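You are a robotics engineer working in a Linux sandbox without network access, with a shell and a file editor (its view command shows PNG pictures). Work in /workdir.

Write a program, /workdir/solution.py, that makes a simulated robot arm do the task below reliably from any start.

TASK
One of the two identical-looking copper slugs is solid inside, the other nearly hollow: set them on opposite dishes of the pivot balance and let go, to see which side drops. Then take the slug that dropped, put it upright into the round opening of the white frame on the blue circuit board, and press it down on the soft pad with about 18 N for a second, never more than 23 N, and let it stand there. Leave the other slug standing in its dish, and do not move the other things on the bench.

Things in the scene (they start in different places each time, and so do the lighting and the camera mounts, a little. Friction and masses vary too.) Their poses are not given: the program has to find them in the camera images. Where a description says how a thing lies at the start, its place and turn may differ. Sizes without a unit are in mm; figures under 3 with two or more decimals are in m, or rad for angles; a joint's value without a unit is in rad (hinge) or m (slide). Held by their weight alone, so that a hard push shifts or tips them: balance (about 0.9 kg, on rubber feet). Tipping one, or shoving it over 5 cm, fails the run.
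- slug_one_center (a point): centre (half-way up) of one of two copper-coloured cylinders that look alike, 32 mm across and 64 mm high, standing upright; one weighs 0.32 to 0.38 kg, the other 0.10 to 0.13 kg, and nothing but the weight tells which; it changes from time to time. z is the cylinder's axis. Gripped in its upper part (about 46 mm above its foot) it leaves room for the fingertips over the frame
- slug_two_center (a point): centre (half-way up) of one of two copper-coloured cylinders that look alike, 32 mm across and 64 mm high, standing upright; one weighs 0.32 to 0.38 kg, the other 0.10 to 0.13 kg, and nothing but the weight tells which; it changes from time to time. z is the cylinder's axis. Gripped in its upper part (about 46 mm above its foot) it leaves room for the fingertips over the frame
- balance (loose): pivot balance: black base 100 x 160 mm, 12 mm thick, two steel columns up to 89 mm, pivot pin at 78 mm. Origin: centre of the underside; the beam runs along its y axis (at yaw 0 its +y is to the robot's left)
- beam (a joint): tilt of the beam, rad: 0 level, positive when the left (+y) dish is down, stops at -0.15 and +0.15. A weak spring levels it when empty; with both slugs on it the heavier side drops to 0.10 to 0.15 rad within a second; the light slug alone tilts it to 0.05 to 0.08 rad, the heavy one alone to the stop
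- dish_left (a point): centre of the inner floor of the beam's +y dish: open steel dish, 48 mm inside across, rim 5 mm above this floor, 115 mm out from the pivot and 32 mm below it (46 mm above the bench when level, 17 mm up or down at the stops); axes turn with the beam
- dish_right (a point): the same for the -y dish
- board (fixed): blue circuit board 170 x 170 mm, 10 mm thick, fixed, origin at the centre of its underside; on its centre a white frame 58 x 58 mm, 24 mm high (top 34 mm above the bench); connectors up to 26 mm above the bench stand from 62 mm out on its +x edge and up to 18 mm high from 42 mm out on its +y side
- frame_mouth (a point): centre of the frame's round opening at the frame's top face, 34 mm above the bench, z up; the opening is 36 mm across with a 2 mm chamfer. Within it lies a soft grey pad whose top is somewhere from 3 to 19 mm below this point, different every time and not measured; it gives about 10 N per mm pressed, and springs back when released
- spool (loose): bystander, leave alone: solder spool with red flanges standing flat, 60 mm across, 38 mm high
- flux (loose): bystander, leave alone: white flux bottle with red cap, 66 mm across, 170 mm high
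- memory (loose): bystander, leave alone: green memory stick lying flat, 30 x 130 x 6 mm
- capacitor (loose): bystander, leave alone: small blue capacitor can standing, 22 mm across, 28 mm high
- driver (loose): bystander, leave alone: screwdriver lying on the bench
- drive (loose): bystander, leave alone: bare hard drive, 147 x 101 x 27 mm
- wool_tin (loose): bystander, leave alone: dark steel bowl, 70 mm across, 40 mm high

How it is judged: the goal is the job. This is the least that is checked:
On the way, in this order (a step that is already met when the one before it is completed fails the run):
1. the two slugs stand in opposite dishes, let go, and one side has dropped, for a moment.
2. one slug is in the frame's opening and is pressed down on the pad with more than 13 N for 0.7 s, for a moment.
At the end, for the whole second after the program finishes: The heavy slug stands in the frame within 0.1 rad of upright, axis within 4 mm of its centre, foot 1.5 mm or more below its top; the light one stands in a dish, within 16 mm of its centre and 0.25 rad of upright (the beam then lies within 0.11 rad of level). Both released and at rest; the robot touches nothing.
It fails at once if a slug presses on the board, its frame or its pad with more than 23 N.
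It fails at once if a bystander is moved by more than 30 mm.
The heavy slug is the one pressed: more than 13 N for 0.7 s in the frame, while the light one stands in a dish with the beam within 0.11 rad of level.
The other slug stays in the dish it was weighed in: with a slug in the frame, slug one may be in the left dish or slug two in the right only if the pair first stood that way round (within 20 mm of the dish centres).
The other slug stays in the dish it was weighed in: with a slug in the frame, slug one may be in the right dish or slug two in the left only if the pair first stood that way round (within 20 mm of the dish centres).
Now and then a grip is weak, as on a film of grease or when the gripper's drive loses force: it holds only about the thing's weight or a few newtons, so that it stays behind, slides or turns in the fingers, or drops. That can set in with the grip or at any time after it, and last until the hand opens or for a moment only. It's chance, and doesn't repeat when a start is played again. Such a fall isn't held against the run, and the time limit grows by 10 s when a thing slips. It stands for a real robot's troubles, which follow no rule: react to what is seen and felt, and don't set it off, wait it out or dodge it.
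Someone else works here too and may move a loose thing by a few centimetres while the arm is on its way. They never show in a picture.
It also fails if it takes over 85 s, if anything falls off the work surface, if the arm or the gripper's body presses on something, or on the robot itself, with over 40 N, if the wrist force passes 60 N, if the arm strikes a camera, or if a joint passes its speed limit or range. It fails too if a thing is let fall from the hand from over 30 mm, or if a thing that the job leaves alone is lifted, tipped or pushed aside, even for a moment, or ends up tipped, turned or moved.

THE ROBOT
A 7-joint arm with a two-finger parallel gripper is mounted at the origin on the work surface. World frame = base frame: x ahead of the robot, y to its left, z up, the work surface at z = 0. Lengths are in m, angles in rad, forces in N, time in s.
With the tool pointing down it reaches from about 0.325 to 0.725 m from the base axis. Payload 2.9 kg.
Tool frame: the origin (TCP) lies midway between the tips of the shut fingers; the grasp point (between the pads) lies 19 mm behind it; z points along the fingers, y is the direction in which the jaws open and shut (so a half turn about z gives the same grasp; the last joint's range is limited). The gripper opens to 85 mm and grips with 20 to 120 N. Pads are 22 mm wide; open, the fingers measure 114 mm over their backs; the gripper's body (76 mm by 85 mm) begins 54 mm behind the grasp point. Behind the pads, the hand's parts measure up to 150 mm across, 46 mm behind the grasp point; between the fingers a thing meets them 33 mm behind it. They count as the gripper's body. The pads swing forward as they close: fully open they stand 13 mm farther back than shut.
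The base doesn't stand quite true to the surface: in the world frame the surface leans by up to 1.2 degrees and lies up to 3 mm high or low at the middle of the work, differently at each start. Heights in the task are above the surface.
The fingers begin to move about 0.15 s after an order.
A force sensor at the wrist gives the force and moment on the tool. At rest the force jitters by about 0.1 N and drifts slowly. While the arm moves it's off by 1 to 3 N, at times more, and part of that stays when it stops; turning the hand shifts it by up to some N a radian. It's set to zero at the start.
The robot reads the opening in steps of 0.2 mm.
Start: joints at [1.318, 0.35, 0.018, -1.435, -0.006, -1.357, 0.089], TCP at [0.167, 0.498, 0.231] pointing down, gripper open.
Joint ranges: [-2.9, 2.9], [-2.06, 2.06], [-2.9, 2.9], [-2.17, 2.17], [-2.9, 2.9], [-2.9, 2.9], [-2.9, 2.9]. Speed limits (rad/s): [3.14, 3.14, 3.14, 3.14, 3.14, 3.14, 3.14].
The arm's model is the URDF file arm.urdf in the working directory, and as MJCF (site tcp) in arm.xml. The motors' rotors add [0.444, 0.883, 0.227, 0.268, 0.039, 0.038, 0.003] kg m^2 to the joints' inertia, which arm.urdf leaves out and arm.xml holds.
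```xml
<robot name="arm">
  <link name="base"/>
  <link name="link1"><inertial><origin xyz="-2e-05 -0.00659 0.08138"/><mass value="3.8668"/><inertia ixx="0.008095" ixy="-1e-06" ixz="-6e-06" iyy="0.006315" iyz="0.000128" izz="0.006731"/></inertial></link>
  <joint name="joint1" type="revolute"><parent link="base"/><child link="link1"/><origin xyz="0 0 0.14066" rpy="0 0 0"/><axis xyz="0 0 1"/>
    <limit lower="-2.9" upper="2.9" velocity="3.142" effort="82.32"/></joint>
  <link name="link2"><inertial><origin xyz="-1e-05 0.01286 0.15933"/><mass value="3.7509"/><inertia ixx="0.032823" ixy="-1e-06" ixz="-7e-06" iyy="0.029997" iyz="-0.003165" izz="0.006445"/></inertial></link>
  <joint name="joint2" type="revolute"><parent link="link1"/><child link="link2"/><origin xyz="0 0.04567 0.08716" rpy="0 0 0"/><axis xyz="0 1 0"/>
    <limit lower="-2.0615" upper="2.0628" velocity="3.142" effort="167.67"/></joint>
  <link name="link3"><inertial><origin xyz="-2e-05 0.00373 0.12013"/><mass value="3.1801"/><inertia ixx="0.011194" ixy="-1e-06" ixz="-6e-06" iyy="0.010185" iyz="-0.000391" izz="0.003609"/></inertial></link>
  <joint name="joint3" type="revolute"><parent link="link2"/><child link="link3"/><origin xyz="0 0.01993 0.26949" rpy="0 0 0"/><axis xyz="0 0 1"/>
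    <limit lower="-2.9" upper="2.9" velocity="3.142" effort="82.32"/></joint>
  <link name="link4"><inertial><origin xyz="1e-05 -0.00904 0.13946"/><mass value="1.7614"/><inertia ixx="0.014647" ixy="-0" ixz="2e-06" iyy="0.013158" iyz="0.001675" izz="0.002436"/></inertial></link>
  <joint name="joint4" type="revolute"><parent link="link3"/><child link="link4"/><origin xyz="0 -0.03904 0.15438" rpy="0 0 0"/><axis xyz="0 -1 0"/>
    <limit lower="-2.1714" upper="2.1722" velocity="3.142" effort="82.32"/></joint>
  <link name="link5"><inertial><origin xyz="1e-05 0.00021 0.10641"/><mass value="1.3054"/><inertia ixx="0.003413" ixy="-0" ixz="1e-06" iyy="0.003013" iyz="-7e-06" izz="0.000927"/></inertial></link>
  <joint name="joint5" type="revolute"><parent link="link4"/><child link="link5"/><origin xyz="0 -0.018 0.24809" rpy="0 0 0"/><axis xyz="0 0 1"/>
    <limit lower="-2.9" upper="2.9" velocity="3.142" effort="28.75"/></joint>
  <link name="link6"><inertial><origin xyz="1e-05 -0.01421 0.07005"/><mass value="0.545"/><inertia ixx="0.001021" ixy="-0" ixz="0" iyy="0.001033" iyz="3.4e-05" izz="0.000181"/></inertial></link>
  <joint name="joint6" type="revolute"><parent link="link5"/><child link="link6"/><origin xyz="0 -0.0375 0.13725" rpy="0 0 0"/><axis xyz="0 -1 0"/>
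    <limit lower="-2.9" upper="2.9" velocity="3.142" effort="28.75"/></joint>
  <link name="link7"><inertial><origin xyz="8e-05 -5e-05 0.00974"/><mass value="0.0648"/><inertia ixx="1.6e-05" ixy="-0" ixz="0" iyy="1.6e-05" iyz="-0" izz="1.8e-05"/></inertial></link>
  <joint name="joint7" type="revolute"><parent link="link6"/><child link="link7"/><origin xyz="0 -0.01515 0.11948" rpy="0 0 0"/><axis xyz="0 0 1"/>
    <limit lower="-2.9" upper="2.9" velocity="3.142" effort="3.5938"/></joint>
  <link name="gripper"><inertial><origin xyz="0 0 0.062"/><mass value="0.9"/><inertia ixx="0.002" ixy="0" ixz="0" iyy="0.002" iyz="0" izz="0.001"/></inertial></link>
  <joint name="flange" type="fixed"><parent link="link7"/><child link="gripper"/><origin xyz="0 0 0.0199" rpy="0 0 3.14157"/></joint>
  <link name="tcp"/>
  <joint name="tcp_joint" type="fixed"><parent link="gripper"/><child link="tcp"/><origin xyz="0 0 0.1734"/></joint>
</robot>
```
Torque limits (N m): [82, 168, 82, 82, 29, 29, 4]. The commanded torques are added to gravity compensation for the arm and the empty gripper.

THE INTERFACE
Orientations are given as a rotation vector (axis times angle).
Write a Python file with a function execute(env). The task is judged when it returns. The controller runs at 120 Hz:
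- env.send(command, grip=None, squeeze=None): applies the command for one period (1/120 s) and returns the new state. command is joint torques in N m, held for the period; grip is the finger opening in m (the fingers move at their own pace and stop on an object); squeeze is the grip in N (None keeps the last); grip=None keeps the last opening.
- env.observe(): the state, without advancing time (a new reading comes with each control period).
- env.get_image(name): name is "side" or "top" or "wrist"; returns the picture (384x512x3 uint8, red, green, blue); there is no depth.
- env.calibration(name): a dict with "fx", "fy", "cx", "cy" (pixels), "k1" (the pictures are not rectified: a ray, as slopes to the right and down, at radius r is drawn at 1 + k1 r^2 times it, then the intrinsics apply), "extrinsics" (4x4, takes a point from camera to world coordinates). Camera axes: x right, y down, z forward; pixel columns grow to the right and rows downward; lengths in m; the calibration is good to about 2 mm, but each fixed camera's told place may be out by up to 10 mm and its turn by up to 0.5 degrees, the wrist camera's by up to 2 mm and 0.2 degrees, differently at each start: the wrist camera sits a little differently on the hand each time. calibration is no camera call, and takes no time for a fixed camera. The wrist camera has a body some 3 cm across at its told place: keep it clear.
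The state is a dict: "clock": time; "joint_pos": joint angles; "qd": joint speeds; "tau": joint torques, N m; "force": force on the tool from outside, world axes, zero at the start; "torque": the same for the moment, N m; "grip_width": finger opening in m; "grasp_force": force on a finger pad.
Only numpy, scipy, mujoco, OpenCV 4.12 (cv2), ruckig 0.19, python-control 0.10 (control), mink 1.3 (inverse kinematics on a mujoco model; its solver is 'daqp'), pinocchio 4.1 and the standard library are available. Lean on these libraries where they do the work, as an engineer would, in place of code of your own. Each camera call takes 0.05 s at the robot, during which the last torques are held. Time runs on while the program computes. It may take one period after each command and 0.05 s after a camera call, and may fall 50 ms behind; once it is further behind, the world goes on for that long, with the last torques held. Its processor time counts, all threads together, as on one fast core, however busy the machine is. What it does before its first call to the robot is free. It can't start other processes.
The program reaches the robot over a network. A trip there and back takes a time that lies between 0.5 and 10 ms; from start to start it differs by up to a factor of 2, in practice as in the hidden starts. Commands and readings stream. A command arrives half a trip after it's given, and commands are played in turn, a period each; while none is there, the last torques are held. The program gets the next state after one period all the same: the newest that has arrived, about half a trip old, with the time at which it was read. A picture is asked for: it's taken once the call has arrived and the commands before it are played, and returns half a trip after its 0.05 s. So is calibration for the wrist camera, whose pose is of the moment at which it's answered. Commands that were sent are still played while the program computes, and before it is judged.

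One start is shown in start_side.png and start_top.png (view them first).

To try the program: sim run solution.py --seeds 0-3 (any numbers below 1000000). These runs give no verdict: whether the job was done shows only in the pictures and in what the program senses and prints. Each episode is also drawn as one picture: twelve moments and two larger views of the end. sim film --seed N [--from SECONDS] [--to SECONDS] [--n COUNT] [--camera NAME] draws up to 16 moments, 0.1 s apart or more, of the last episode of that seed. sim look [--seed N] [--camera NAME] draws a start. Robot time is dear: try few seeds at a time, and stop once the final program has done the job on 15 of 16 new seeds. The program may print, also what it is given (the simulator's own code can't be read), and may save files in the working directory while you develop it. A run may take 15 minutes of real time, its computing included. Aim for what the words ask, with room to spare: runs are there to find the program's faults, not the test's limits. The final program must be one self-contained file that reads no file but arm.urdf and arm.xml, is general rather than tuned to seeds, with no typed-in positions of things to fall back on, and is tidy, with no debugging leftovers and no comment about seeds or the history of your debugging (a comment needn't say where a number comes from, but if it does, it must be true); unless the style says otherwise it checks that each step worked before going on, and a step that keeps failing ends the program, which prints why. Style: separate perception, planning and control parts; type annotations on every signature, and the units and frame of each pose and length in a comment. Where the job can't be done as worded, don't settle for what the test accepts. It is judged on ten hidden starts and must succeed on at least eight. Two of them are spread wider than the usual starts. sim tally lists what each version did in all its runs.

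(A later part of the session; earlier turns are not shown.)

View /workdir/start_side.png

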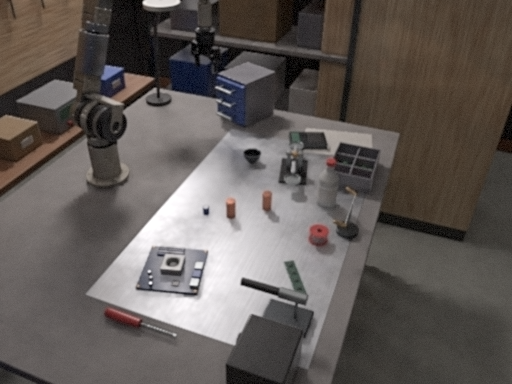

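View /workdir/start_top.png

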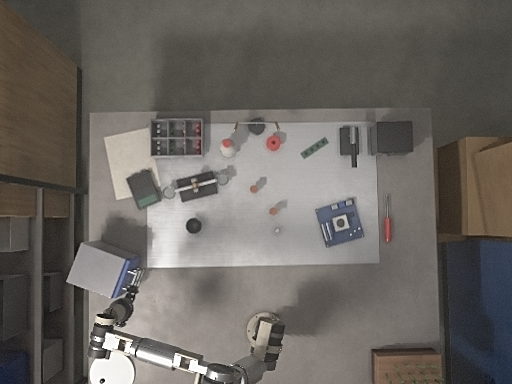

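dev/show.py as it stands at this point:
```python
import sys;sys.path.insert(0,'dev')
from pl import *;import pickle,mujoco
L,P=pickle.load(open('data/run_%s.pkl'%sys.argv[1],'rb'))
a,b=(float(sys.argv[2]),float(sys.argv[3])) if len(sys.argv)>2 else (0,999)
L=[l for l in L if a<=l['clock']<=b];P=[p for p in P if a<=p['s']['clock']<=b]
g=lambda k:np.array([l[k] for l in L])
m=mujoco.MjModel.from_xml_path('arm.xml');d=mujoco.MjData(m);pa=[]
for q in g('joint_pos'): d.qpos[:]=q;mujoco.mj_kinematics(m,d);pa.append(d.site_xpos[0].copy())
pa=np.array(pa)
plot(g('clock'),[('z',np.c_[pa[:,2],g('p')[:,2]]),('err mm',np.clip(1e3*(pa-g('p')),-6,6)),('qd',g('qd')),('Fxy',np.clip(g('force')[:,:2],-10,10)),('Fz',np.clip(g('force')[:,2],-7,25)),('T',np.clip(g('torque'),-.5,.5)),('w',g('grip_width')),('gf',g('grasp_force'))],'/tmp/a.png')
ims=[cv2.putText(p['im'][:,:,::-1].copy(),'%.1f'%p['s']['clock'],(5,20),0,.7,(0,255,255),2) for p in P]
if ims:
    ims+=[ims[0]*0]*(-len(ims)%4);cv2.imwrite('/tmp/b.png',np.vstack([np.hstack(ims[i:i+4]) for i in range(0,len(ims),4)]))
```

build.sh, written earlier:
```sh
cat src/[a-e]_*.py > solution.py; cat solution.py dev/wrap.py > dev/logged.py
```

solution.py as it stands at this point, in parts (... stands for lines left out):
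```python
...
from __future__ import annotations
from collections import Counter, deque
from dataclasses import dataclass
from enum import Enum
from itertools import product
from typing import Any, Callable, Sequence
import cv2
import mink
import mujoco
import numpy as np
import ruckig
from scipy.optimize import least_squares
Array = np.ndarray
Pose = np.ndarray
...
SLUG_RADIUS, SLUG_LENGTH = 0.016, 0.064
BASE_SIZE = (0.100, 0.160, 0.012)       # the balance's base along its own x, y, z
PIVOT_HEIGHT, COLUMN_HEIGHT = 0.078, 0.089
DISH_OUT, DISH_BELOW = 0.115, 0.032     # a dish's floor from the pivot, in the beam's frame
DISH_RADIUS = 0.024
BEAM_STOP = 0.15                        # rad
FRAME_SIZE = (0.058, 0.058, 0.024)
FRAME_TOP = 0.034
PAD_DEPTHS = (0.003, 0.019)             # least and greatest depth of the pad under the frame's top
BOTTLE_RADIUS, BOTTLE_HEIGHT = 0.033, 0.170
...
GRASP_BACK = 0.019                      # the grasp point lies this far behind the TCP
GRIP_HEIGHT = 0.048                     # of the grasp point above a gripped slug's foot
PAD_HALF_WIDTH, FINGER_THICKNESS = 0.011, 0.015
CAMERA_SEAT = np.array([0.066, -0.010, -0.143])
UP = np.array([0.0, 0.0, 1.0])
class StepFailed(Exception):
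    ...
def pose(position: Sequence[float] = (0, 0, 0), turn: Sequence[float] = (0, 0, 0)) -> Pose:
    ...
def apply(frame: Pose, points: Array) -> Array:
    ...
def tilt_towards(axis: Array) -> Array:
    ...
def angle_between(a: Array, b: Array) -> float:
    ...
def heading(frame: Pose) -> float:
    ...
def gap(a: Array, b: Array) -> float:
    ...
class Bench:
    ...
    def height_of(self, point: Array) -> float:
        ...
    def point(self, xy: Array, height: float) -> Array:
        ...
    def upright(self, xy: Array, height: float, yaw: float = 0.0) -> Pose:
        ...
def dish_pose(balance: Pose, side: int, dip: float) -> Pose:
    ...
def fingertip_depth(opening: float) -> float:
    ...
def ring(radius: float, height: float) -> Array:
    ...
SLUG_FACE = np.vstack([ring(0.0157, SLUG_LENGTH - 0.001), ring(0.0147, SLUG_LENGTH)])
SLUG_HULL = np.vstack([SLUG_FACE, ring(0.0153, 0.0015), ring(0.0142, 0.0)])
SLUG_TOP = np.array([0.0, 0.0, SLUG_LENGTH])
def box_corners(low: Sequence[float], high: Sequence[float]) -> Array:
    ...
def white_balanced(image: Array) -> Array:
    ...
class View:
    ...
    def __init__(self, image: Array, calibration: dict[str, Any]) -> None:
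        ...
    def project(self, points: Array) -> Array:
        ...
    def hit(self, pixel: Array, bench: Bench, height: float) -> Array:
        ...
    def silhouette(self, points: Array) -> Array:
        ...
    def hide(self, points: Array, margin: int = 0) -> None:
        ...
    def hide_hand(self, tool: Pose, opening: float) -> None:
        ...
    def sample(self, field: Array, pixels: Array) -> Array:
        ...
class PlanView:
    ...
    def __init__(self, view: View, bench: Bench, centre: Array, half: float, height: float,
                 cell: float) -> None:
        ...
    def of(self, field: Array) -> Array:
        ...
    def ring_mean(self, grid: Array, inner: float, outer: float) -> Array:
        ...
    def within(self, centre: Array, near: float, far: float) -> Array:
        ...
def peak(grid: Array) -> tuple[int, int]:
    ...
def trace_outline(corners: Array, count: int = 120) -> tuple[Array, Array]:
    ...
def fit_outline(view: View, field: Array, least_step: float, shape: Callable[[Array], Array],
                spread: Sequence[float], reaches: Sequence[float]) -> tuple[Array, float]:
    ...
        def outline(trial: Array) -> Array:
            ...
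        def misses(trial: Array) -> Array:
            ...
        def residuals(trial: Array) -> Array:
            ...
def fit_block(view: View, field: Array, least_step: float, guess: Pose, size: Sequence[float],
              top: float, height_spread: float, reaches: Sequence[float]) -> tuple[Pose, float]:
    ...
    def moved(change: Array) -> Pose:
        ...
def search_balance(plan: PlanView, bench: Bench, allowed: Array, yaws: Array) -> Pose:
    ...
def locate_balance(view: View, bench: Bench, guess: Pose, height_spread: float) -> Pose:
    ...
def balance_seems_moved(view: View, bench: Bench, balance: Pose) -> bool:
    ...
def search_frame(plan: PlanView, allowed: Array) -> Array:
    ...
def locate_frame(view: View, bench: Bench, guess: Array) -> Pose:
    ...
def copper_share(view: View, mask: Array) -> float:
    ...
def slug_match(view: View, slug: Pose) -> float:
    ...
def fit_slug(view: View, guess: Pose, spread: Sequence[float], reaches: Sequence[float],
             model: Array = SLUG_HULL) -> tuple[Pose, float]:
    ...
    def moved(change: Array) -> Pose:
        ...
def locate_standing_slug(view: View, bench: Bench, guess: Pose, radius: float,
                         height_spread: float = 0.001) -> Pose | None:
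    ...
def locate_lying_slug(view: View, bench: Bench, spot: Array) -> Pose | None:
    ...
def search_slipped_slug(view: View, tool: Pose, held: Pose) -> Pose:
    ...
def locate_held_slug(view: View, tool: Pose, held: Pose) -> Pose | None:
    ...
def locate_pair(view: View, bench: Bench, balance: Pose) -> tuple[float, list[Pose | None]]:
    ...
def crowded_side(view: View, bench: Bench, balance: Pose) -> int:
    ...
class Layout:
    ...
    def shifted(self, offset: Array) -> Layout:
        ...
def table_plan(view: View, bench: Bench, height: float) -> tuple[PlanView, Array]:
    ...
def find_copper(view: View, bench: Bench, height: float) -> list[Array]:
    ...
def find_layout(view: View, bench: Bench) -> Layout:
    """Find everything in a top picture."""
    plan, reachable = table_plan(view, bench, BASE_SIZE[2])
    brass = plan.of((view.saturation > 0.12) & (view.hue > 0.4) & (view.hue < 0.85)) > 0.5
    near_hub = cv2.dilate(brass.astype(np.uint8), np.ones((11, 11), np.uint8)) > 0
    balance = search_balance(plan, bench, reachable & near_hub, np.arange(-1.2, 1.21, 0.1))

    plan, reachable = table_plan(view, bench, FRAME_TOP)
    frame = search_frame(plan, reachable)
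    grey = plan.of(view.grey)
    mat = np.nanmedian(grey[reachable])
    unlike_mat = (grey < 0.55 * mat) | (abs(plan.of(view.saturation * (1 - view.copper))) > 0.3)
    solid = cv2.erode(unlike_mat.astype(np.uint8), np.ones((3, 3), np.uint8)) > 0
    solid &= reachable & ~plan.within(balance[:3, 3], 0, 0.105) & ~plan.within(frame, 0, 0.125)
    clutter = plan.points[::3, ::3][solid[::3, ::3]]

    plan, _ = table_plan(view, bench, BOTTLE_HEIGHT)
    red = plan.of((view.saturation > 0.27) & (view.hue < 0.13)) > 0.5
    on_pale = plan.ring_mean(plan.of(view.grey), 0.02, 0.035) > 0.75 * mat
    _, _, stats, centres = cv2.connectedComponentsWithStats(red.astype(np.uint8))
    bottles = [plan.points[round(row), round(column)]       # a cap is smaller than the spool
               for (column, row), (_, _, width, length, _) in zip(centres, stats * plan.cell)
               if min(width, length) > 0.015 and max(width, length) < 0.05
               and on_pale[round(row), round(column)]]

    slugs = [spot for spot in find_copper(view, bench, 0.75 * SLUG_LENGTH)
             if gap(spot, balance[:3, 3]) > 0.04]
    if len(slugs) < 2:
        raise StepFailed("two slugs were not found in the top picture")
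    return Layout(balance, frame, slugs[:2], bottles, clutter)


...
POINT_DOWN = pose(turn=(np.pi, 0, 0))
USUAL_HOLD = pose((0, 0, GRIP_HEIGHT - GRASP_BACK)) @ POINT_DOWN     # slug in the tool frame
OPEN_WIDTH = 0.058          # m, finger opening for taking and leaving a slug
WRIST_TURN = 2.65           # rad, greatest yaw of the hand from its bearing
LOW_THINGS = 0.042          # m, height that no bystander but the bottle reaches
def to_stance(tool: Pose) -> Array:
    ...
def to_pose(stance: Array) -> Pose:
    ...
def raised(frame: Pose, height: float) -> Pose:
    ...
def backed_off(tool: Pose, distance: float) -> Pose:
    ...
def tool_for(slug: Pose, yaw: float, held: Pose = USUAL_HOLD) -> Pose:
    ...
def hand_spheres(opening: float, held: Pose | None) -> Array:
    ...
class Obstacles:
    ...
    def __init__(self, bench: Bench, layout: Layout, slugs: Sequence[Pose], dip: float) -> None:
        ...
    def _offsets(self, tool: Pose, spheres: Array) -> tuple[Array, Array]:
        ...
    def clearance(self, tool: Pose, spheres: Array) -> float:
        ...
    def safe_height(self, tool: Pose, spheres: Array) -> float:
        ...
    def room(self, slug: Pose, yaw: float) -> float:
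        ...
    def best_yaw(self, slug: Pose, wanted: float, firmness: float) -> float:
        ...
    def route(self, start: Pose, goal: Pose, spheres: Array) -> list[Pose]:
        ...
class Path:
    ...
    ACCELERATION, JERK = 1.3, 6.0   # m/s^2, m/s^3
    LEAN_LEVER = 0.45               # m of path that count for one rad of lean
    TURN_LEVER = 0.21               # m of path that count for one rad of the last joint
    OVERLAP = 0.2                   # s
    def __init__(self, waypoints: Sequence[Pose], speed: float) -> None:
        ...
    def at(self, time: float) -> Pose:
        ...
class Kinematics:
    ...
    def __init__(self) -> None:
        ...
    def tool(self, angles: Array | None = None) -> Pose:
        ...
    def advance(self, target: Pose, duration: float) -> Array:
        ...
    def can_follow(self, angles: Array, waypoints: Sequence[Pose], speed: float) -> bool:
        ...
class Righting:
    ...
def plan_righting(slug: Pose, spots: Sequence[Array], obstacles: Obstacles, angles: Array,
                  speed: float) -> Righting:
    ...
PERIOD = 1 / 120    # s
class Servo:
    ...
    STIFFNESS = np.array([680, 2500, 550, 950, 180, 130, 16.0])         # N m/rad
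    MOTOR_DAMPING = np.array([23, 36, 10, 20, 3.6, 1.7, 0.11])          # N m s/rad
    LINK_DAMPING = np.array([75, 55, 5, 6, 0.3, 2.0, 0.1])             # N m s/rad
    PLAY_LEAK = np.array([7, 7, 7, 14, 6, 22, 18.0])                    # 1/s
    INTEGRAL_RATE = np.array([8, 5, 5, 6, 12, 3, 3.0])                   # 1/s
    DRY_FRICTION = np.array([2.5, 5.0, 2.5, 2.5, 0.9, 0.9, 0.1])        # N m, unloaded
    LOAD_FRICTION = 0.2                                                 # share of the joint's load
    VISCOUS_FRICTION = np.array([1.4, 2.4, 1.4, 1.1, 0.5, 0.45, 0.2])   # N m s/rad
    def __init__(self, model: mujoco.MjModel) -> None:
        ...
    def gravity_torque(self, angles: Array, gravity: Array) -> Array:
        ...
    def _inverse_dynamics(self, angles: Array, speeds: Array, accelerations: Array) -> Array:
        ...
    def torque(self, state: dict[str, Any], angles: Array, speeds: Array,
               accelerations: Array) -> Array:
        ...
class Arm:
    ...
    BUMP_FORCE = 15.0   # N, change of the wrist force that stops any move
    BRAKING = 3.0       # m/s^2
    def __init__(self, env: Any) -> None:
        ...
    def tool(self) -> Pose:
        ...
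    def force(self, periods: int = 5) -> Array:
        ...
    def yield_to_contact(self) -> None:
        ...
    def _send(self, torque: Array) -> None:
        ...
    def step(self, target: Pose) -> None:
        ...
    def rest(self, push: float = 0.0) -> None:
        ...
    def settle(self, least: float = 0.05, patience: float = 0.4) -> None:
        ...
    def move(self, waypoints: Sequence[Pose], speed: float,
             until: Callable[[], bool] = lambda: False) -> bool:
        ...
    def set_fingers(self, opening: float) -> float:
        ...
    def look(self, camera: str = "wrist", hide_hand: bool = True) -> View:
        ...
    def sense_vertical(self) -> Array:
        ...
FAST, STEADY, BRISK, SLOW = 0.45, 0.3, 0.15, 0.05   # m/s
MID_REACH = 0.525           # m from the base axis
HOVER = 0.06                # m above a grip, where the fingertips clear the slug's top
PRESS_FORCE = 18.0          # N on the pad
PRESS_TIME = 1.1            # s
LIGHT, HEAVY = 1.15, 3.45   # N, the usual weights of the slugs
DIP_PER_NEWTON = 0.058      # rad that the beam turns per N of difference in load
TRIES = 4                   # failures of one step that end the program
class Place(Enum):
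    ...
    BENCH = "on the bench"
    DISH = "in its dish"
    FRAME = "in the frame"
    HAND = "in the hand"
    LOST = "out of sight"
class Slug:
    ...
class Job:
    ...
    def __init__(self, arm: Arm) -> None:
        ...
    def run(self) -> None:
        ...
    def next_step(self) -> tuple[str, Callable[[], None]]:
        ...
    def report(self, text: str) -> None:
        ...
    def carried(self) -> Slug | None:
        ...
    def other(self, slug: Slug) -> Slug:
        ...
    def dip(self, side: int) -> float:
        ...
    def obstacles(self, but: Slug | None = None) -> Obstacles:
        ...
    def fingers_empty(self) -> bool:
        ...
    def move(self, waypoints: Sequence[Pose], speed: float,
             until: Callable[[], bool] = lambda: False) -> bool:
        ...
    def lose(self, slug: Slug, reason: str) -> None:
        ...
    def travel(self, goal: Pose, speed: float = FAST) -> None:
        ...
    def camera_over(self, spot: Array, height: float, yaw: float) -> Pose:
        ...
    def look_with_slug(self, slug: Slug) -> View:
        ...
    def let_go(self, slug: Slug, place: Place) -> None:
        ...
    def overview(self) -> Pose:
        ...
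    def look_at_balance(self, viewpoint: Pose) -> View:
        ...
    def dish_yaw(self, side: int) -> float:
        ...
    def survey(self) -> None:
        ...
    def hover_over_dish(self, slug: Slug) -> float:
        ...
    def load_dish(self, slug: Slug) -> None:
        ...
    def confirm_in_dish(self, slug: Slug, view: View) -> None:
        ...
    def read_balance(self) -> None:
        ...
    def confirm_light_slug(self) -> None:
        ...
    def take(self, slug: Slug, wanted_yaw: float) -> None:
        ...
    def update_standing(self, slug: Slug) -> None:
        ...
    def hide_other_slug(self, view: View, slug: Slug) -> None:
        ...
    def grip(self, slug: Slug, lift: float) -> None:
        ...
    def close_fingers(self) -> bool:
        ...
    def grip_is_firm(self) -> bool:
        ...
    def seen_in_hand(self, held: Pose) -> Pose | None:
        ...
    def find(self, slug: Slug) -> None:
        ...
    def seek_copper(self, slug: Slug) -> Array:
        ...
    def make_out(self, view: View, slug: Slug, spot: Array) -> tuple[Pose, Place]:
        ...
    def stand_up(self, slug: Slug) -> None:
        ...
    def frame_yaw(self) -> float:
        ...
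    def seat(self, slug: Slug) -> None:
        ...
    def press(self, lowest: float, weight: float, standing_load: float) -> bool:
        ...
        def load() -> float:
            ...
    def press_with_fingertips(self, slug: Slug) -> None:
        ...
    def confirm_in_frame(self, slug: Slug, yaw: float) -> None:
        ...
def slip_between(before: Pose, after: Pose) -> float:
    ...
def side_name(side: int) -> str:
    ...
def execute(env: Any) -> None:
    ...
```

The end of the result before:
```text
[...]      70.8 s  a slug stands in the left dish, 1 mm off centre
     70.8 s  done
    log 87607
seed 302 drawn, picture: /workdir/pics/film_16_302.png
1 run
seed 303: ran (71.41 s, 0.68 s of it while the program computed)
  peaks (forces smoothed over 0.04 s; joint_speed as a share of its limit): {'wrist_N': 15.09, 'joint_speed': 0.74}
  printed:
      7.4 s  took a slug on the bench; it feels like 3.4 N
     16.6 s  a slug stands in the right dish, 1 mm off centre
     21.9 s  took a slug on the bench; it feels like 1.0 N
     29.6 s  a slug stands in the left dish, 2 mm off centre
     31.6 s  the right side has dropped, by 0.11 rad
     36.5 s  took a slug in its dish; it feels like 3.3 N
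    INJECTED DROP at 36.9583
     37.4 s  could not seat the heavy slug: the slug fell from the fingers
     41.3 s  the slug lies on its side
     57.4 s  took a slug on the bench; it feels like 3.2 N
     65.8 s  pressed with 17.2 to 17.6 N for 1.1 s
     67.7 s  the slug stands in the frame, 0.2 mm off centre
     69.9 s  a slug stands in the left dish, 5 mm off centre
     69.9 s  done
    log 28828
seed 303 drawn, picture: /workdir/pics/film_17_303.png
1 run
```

```bash
cd /workdir && python dev/show.py 28828 30 72
```

View /tmp/b.png

View /workdir/pics/film_16_302.png

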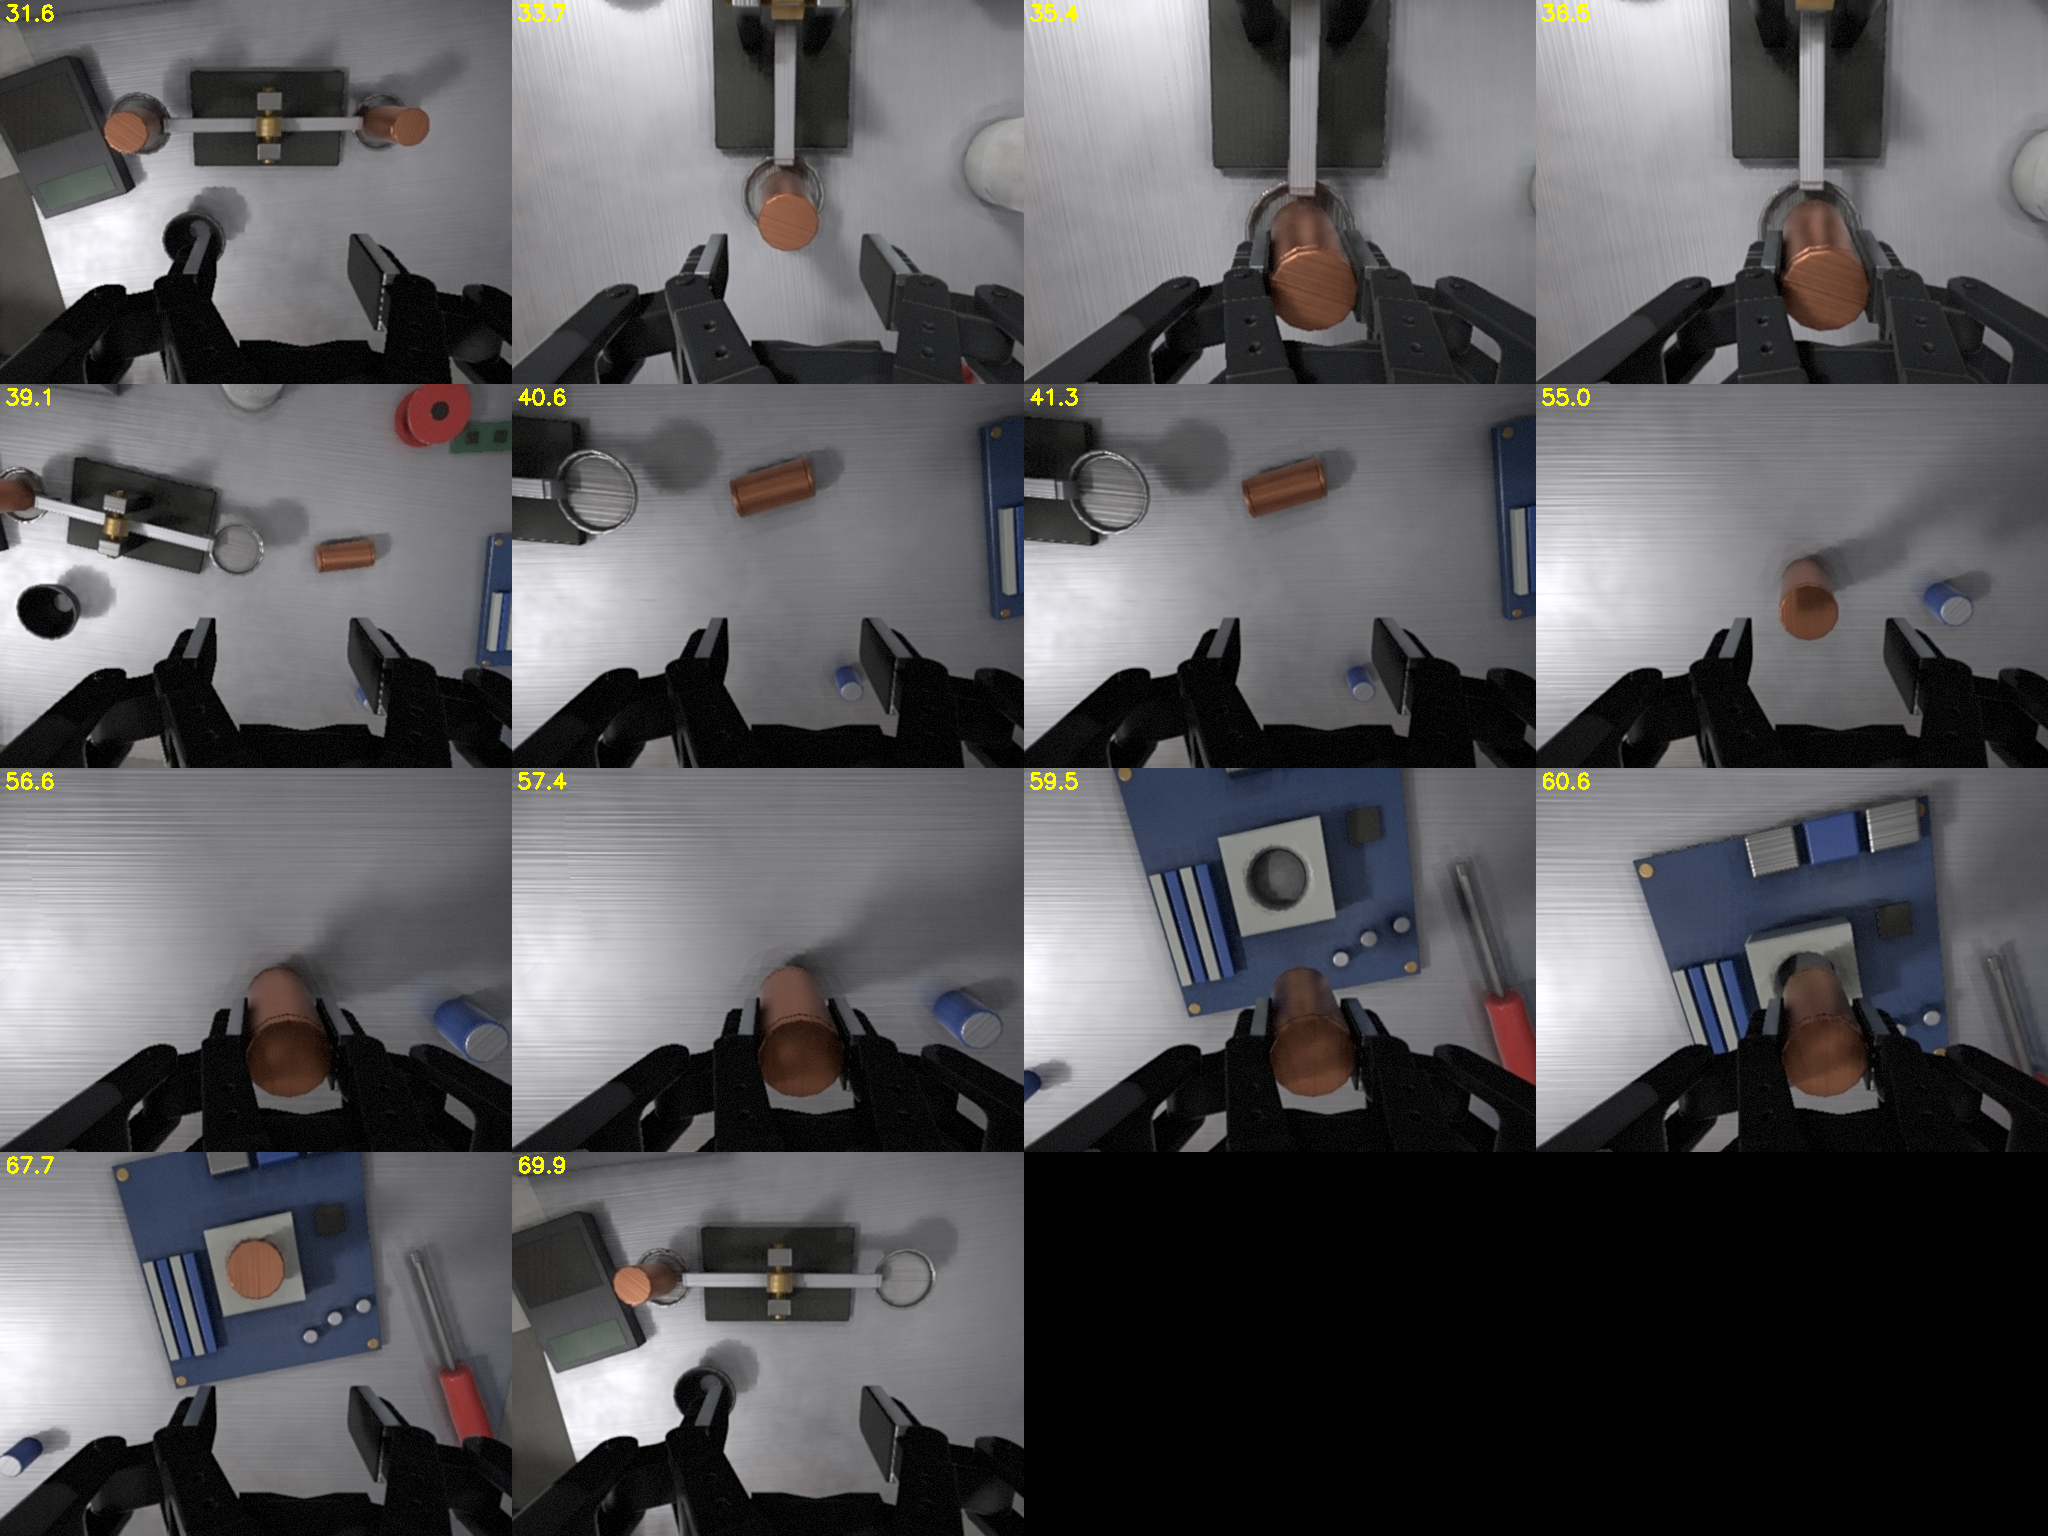

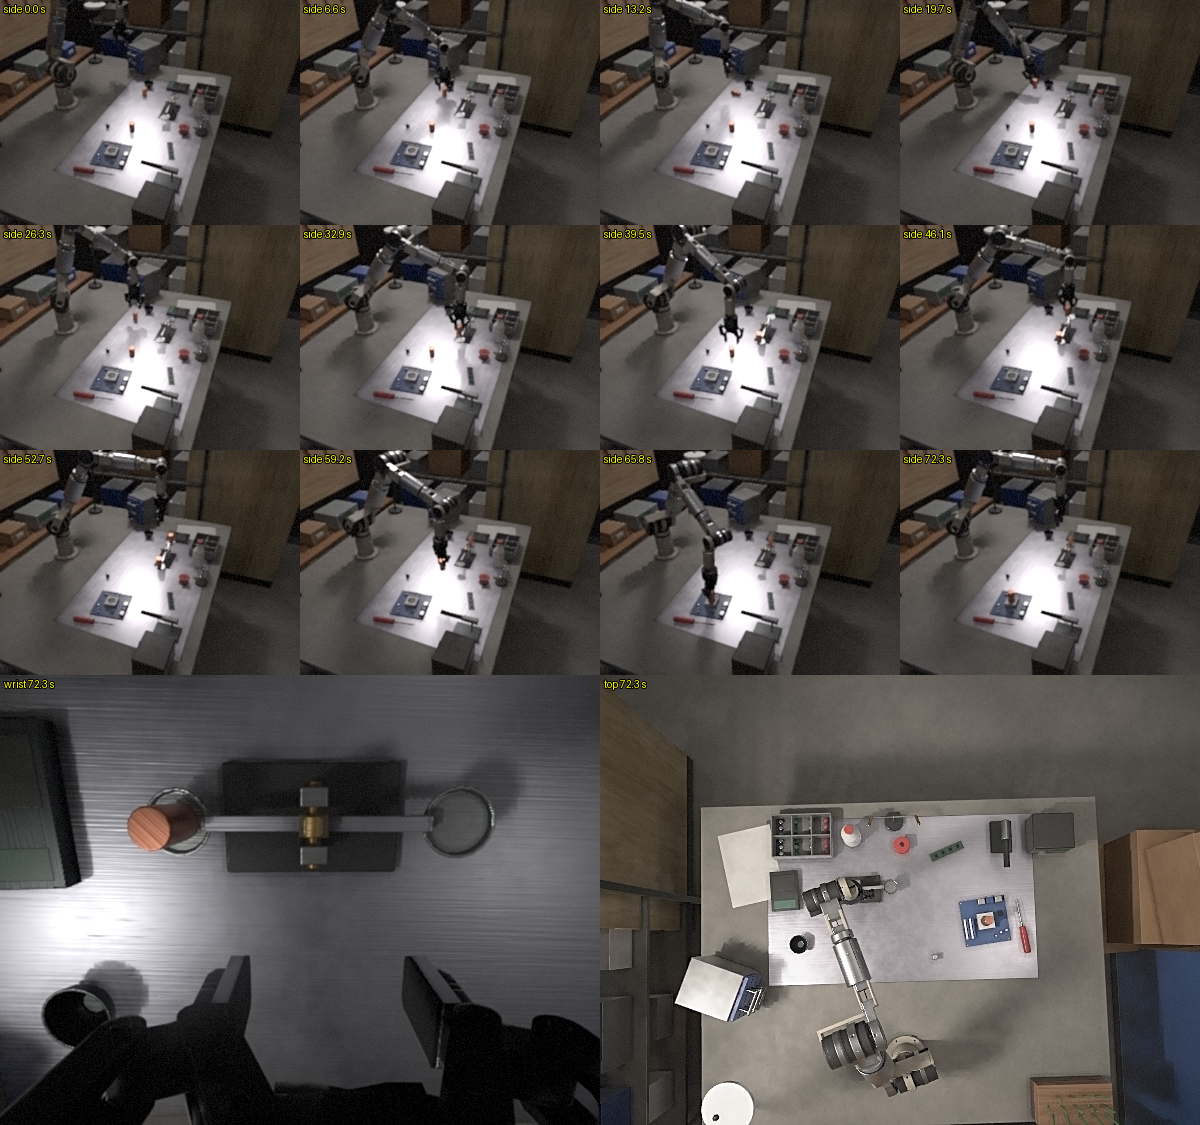

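```bash
cd /workdir && sed -i 's/np.arange(-1.2, 1.21, 0.1))/np.arange(-1.5, 1.61, 0.1))/' src/b_perc.py && sh build.sh && cat dev/t2.py | head -30 && cat > dev/t13.py <<'E'
exec(open('solution.py').read())
q0=np.array([1.318,0.35,0.018,-1.435,-0.006,-1.357,0.089])
for z in (0.03,0.08,0.14,0.2,0.26,0.28):
    ok=[r for r in np.arange(0.28,0.80,0.01) if Kinematics().can_follow(q0,[to_pose(np.array([.5,0.2,.2,0,0,.2])),to_pose(np.array([r,0.2,z,0,0,1.7]))],0.45)]
    print(z,round(ok[0],2),round(ok[-1],2))
E
python dev/t13.py; awk 'length>100{print FILENAME": "FNR": "length}' src/*.py; python -m pyflakes solution.py 2>&1 | head
```

```text
import pickle,time,sys,glob
exec(open('solution.py').read())
np.set_printoptions(precision=3,suppress=True,linewidth=150)
o=pickle.load(open('data/p0_0.pkl','rb'))
B=Bench(UP,np.array([.5,0,0.]))
out=[]
for f in sorted(glob.glob('data/tops/*.png')):
    im=cv2.imread(f);v=View(im[:,:,::-1],o['top'][0])
    try: l=find_layout(v,B)
    except StepFailed as e: print(f,e);out.append(im[100:290,110:410]);continue
    ob=Obstacles(B,l,[],0);ys=[]
    for sd in (1,-1):
        d=dish_pose(l.balance,sd,sd*0+.13);w=heading(l.balance)-sd*np.pi/2;y=ob.best_yaw(d,w,.02);ys+=[round(y-w,2),round(ob.clearance(tool_for(d,y),hand_spheres(OPEN_WIDTH,None)),3)]
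    print(f[-7:-4],l.balance[:2,3],round(heading(l.balance),1),l.frame[:2],np.hypot(*np.array(l.slugs)[:,:2].T),len(l.bottles),len(find_copper(v,B,.05)),[round(float(v.saturation[tuple(v.project(s).round().astype(int)[::-1])]),2) for s in l.slugs],np.array(ys))
    for pts,c,r in(([l.frame],(0,255,0),4),(l.slugs,(255,0,0),6),(l.bottles,(255,0,255),8),(apply(l.balance,box_corners((-.05,-.08,0),(.05,.08,.012))),(0,0,255),1)):
        for p in pts: cv2.circle(im,tuple((v.project(np.array(p))+.5).astype(int)),r,c)
    out.append(im[100:290,110:410])
cv2.imwrite('/tmp/a.png',cv2.resize(np.vstack([np.hstack(out[i:i+5]) for i in range(0,40,5)]),None,fx=1.25,fy=1.25))
0.03 0.33 0.79
0.08 0.31 0.79
0.14 0.29 0.78
0.2 0.28 0.76
0.26 0.28 0.73
0.28 0.28 0.72
src/b_perc.py: 359: 103
src/c_plan.py: 201: 101
src/c_plan.py: 209: 104
src/d_ctrl.py: 125: 102
src/e_task.py: 409: 102
src/e_task.py: 473: 102
```

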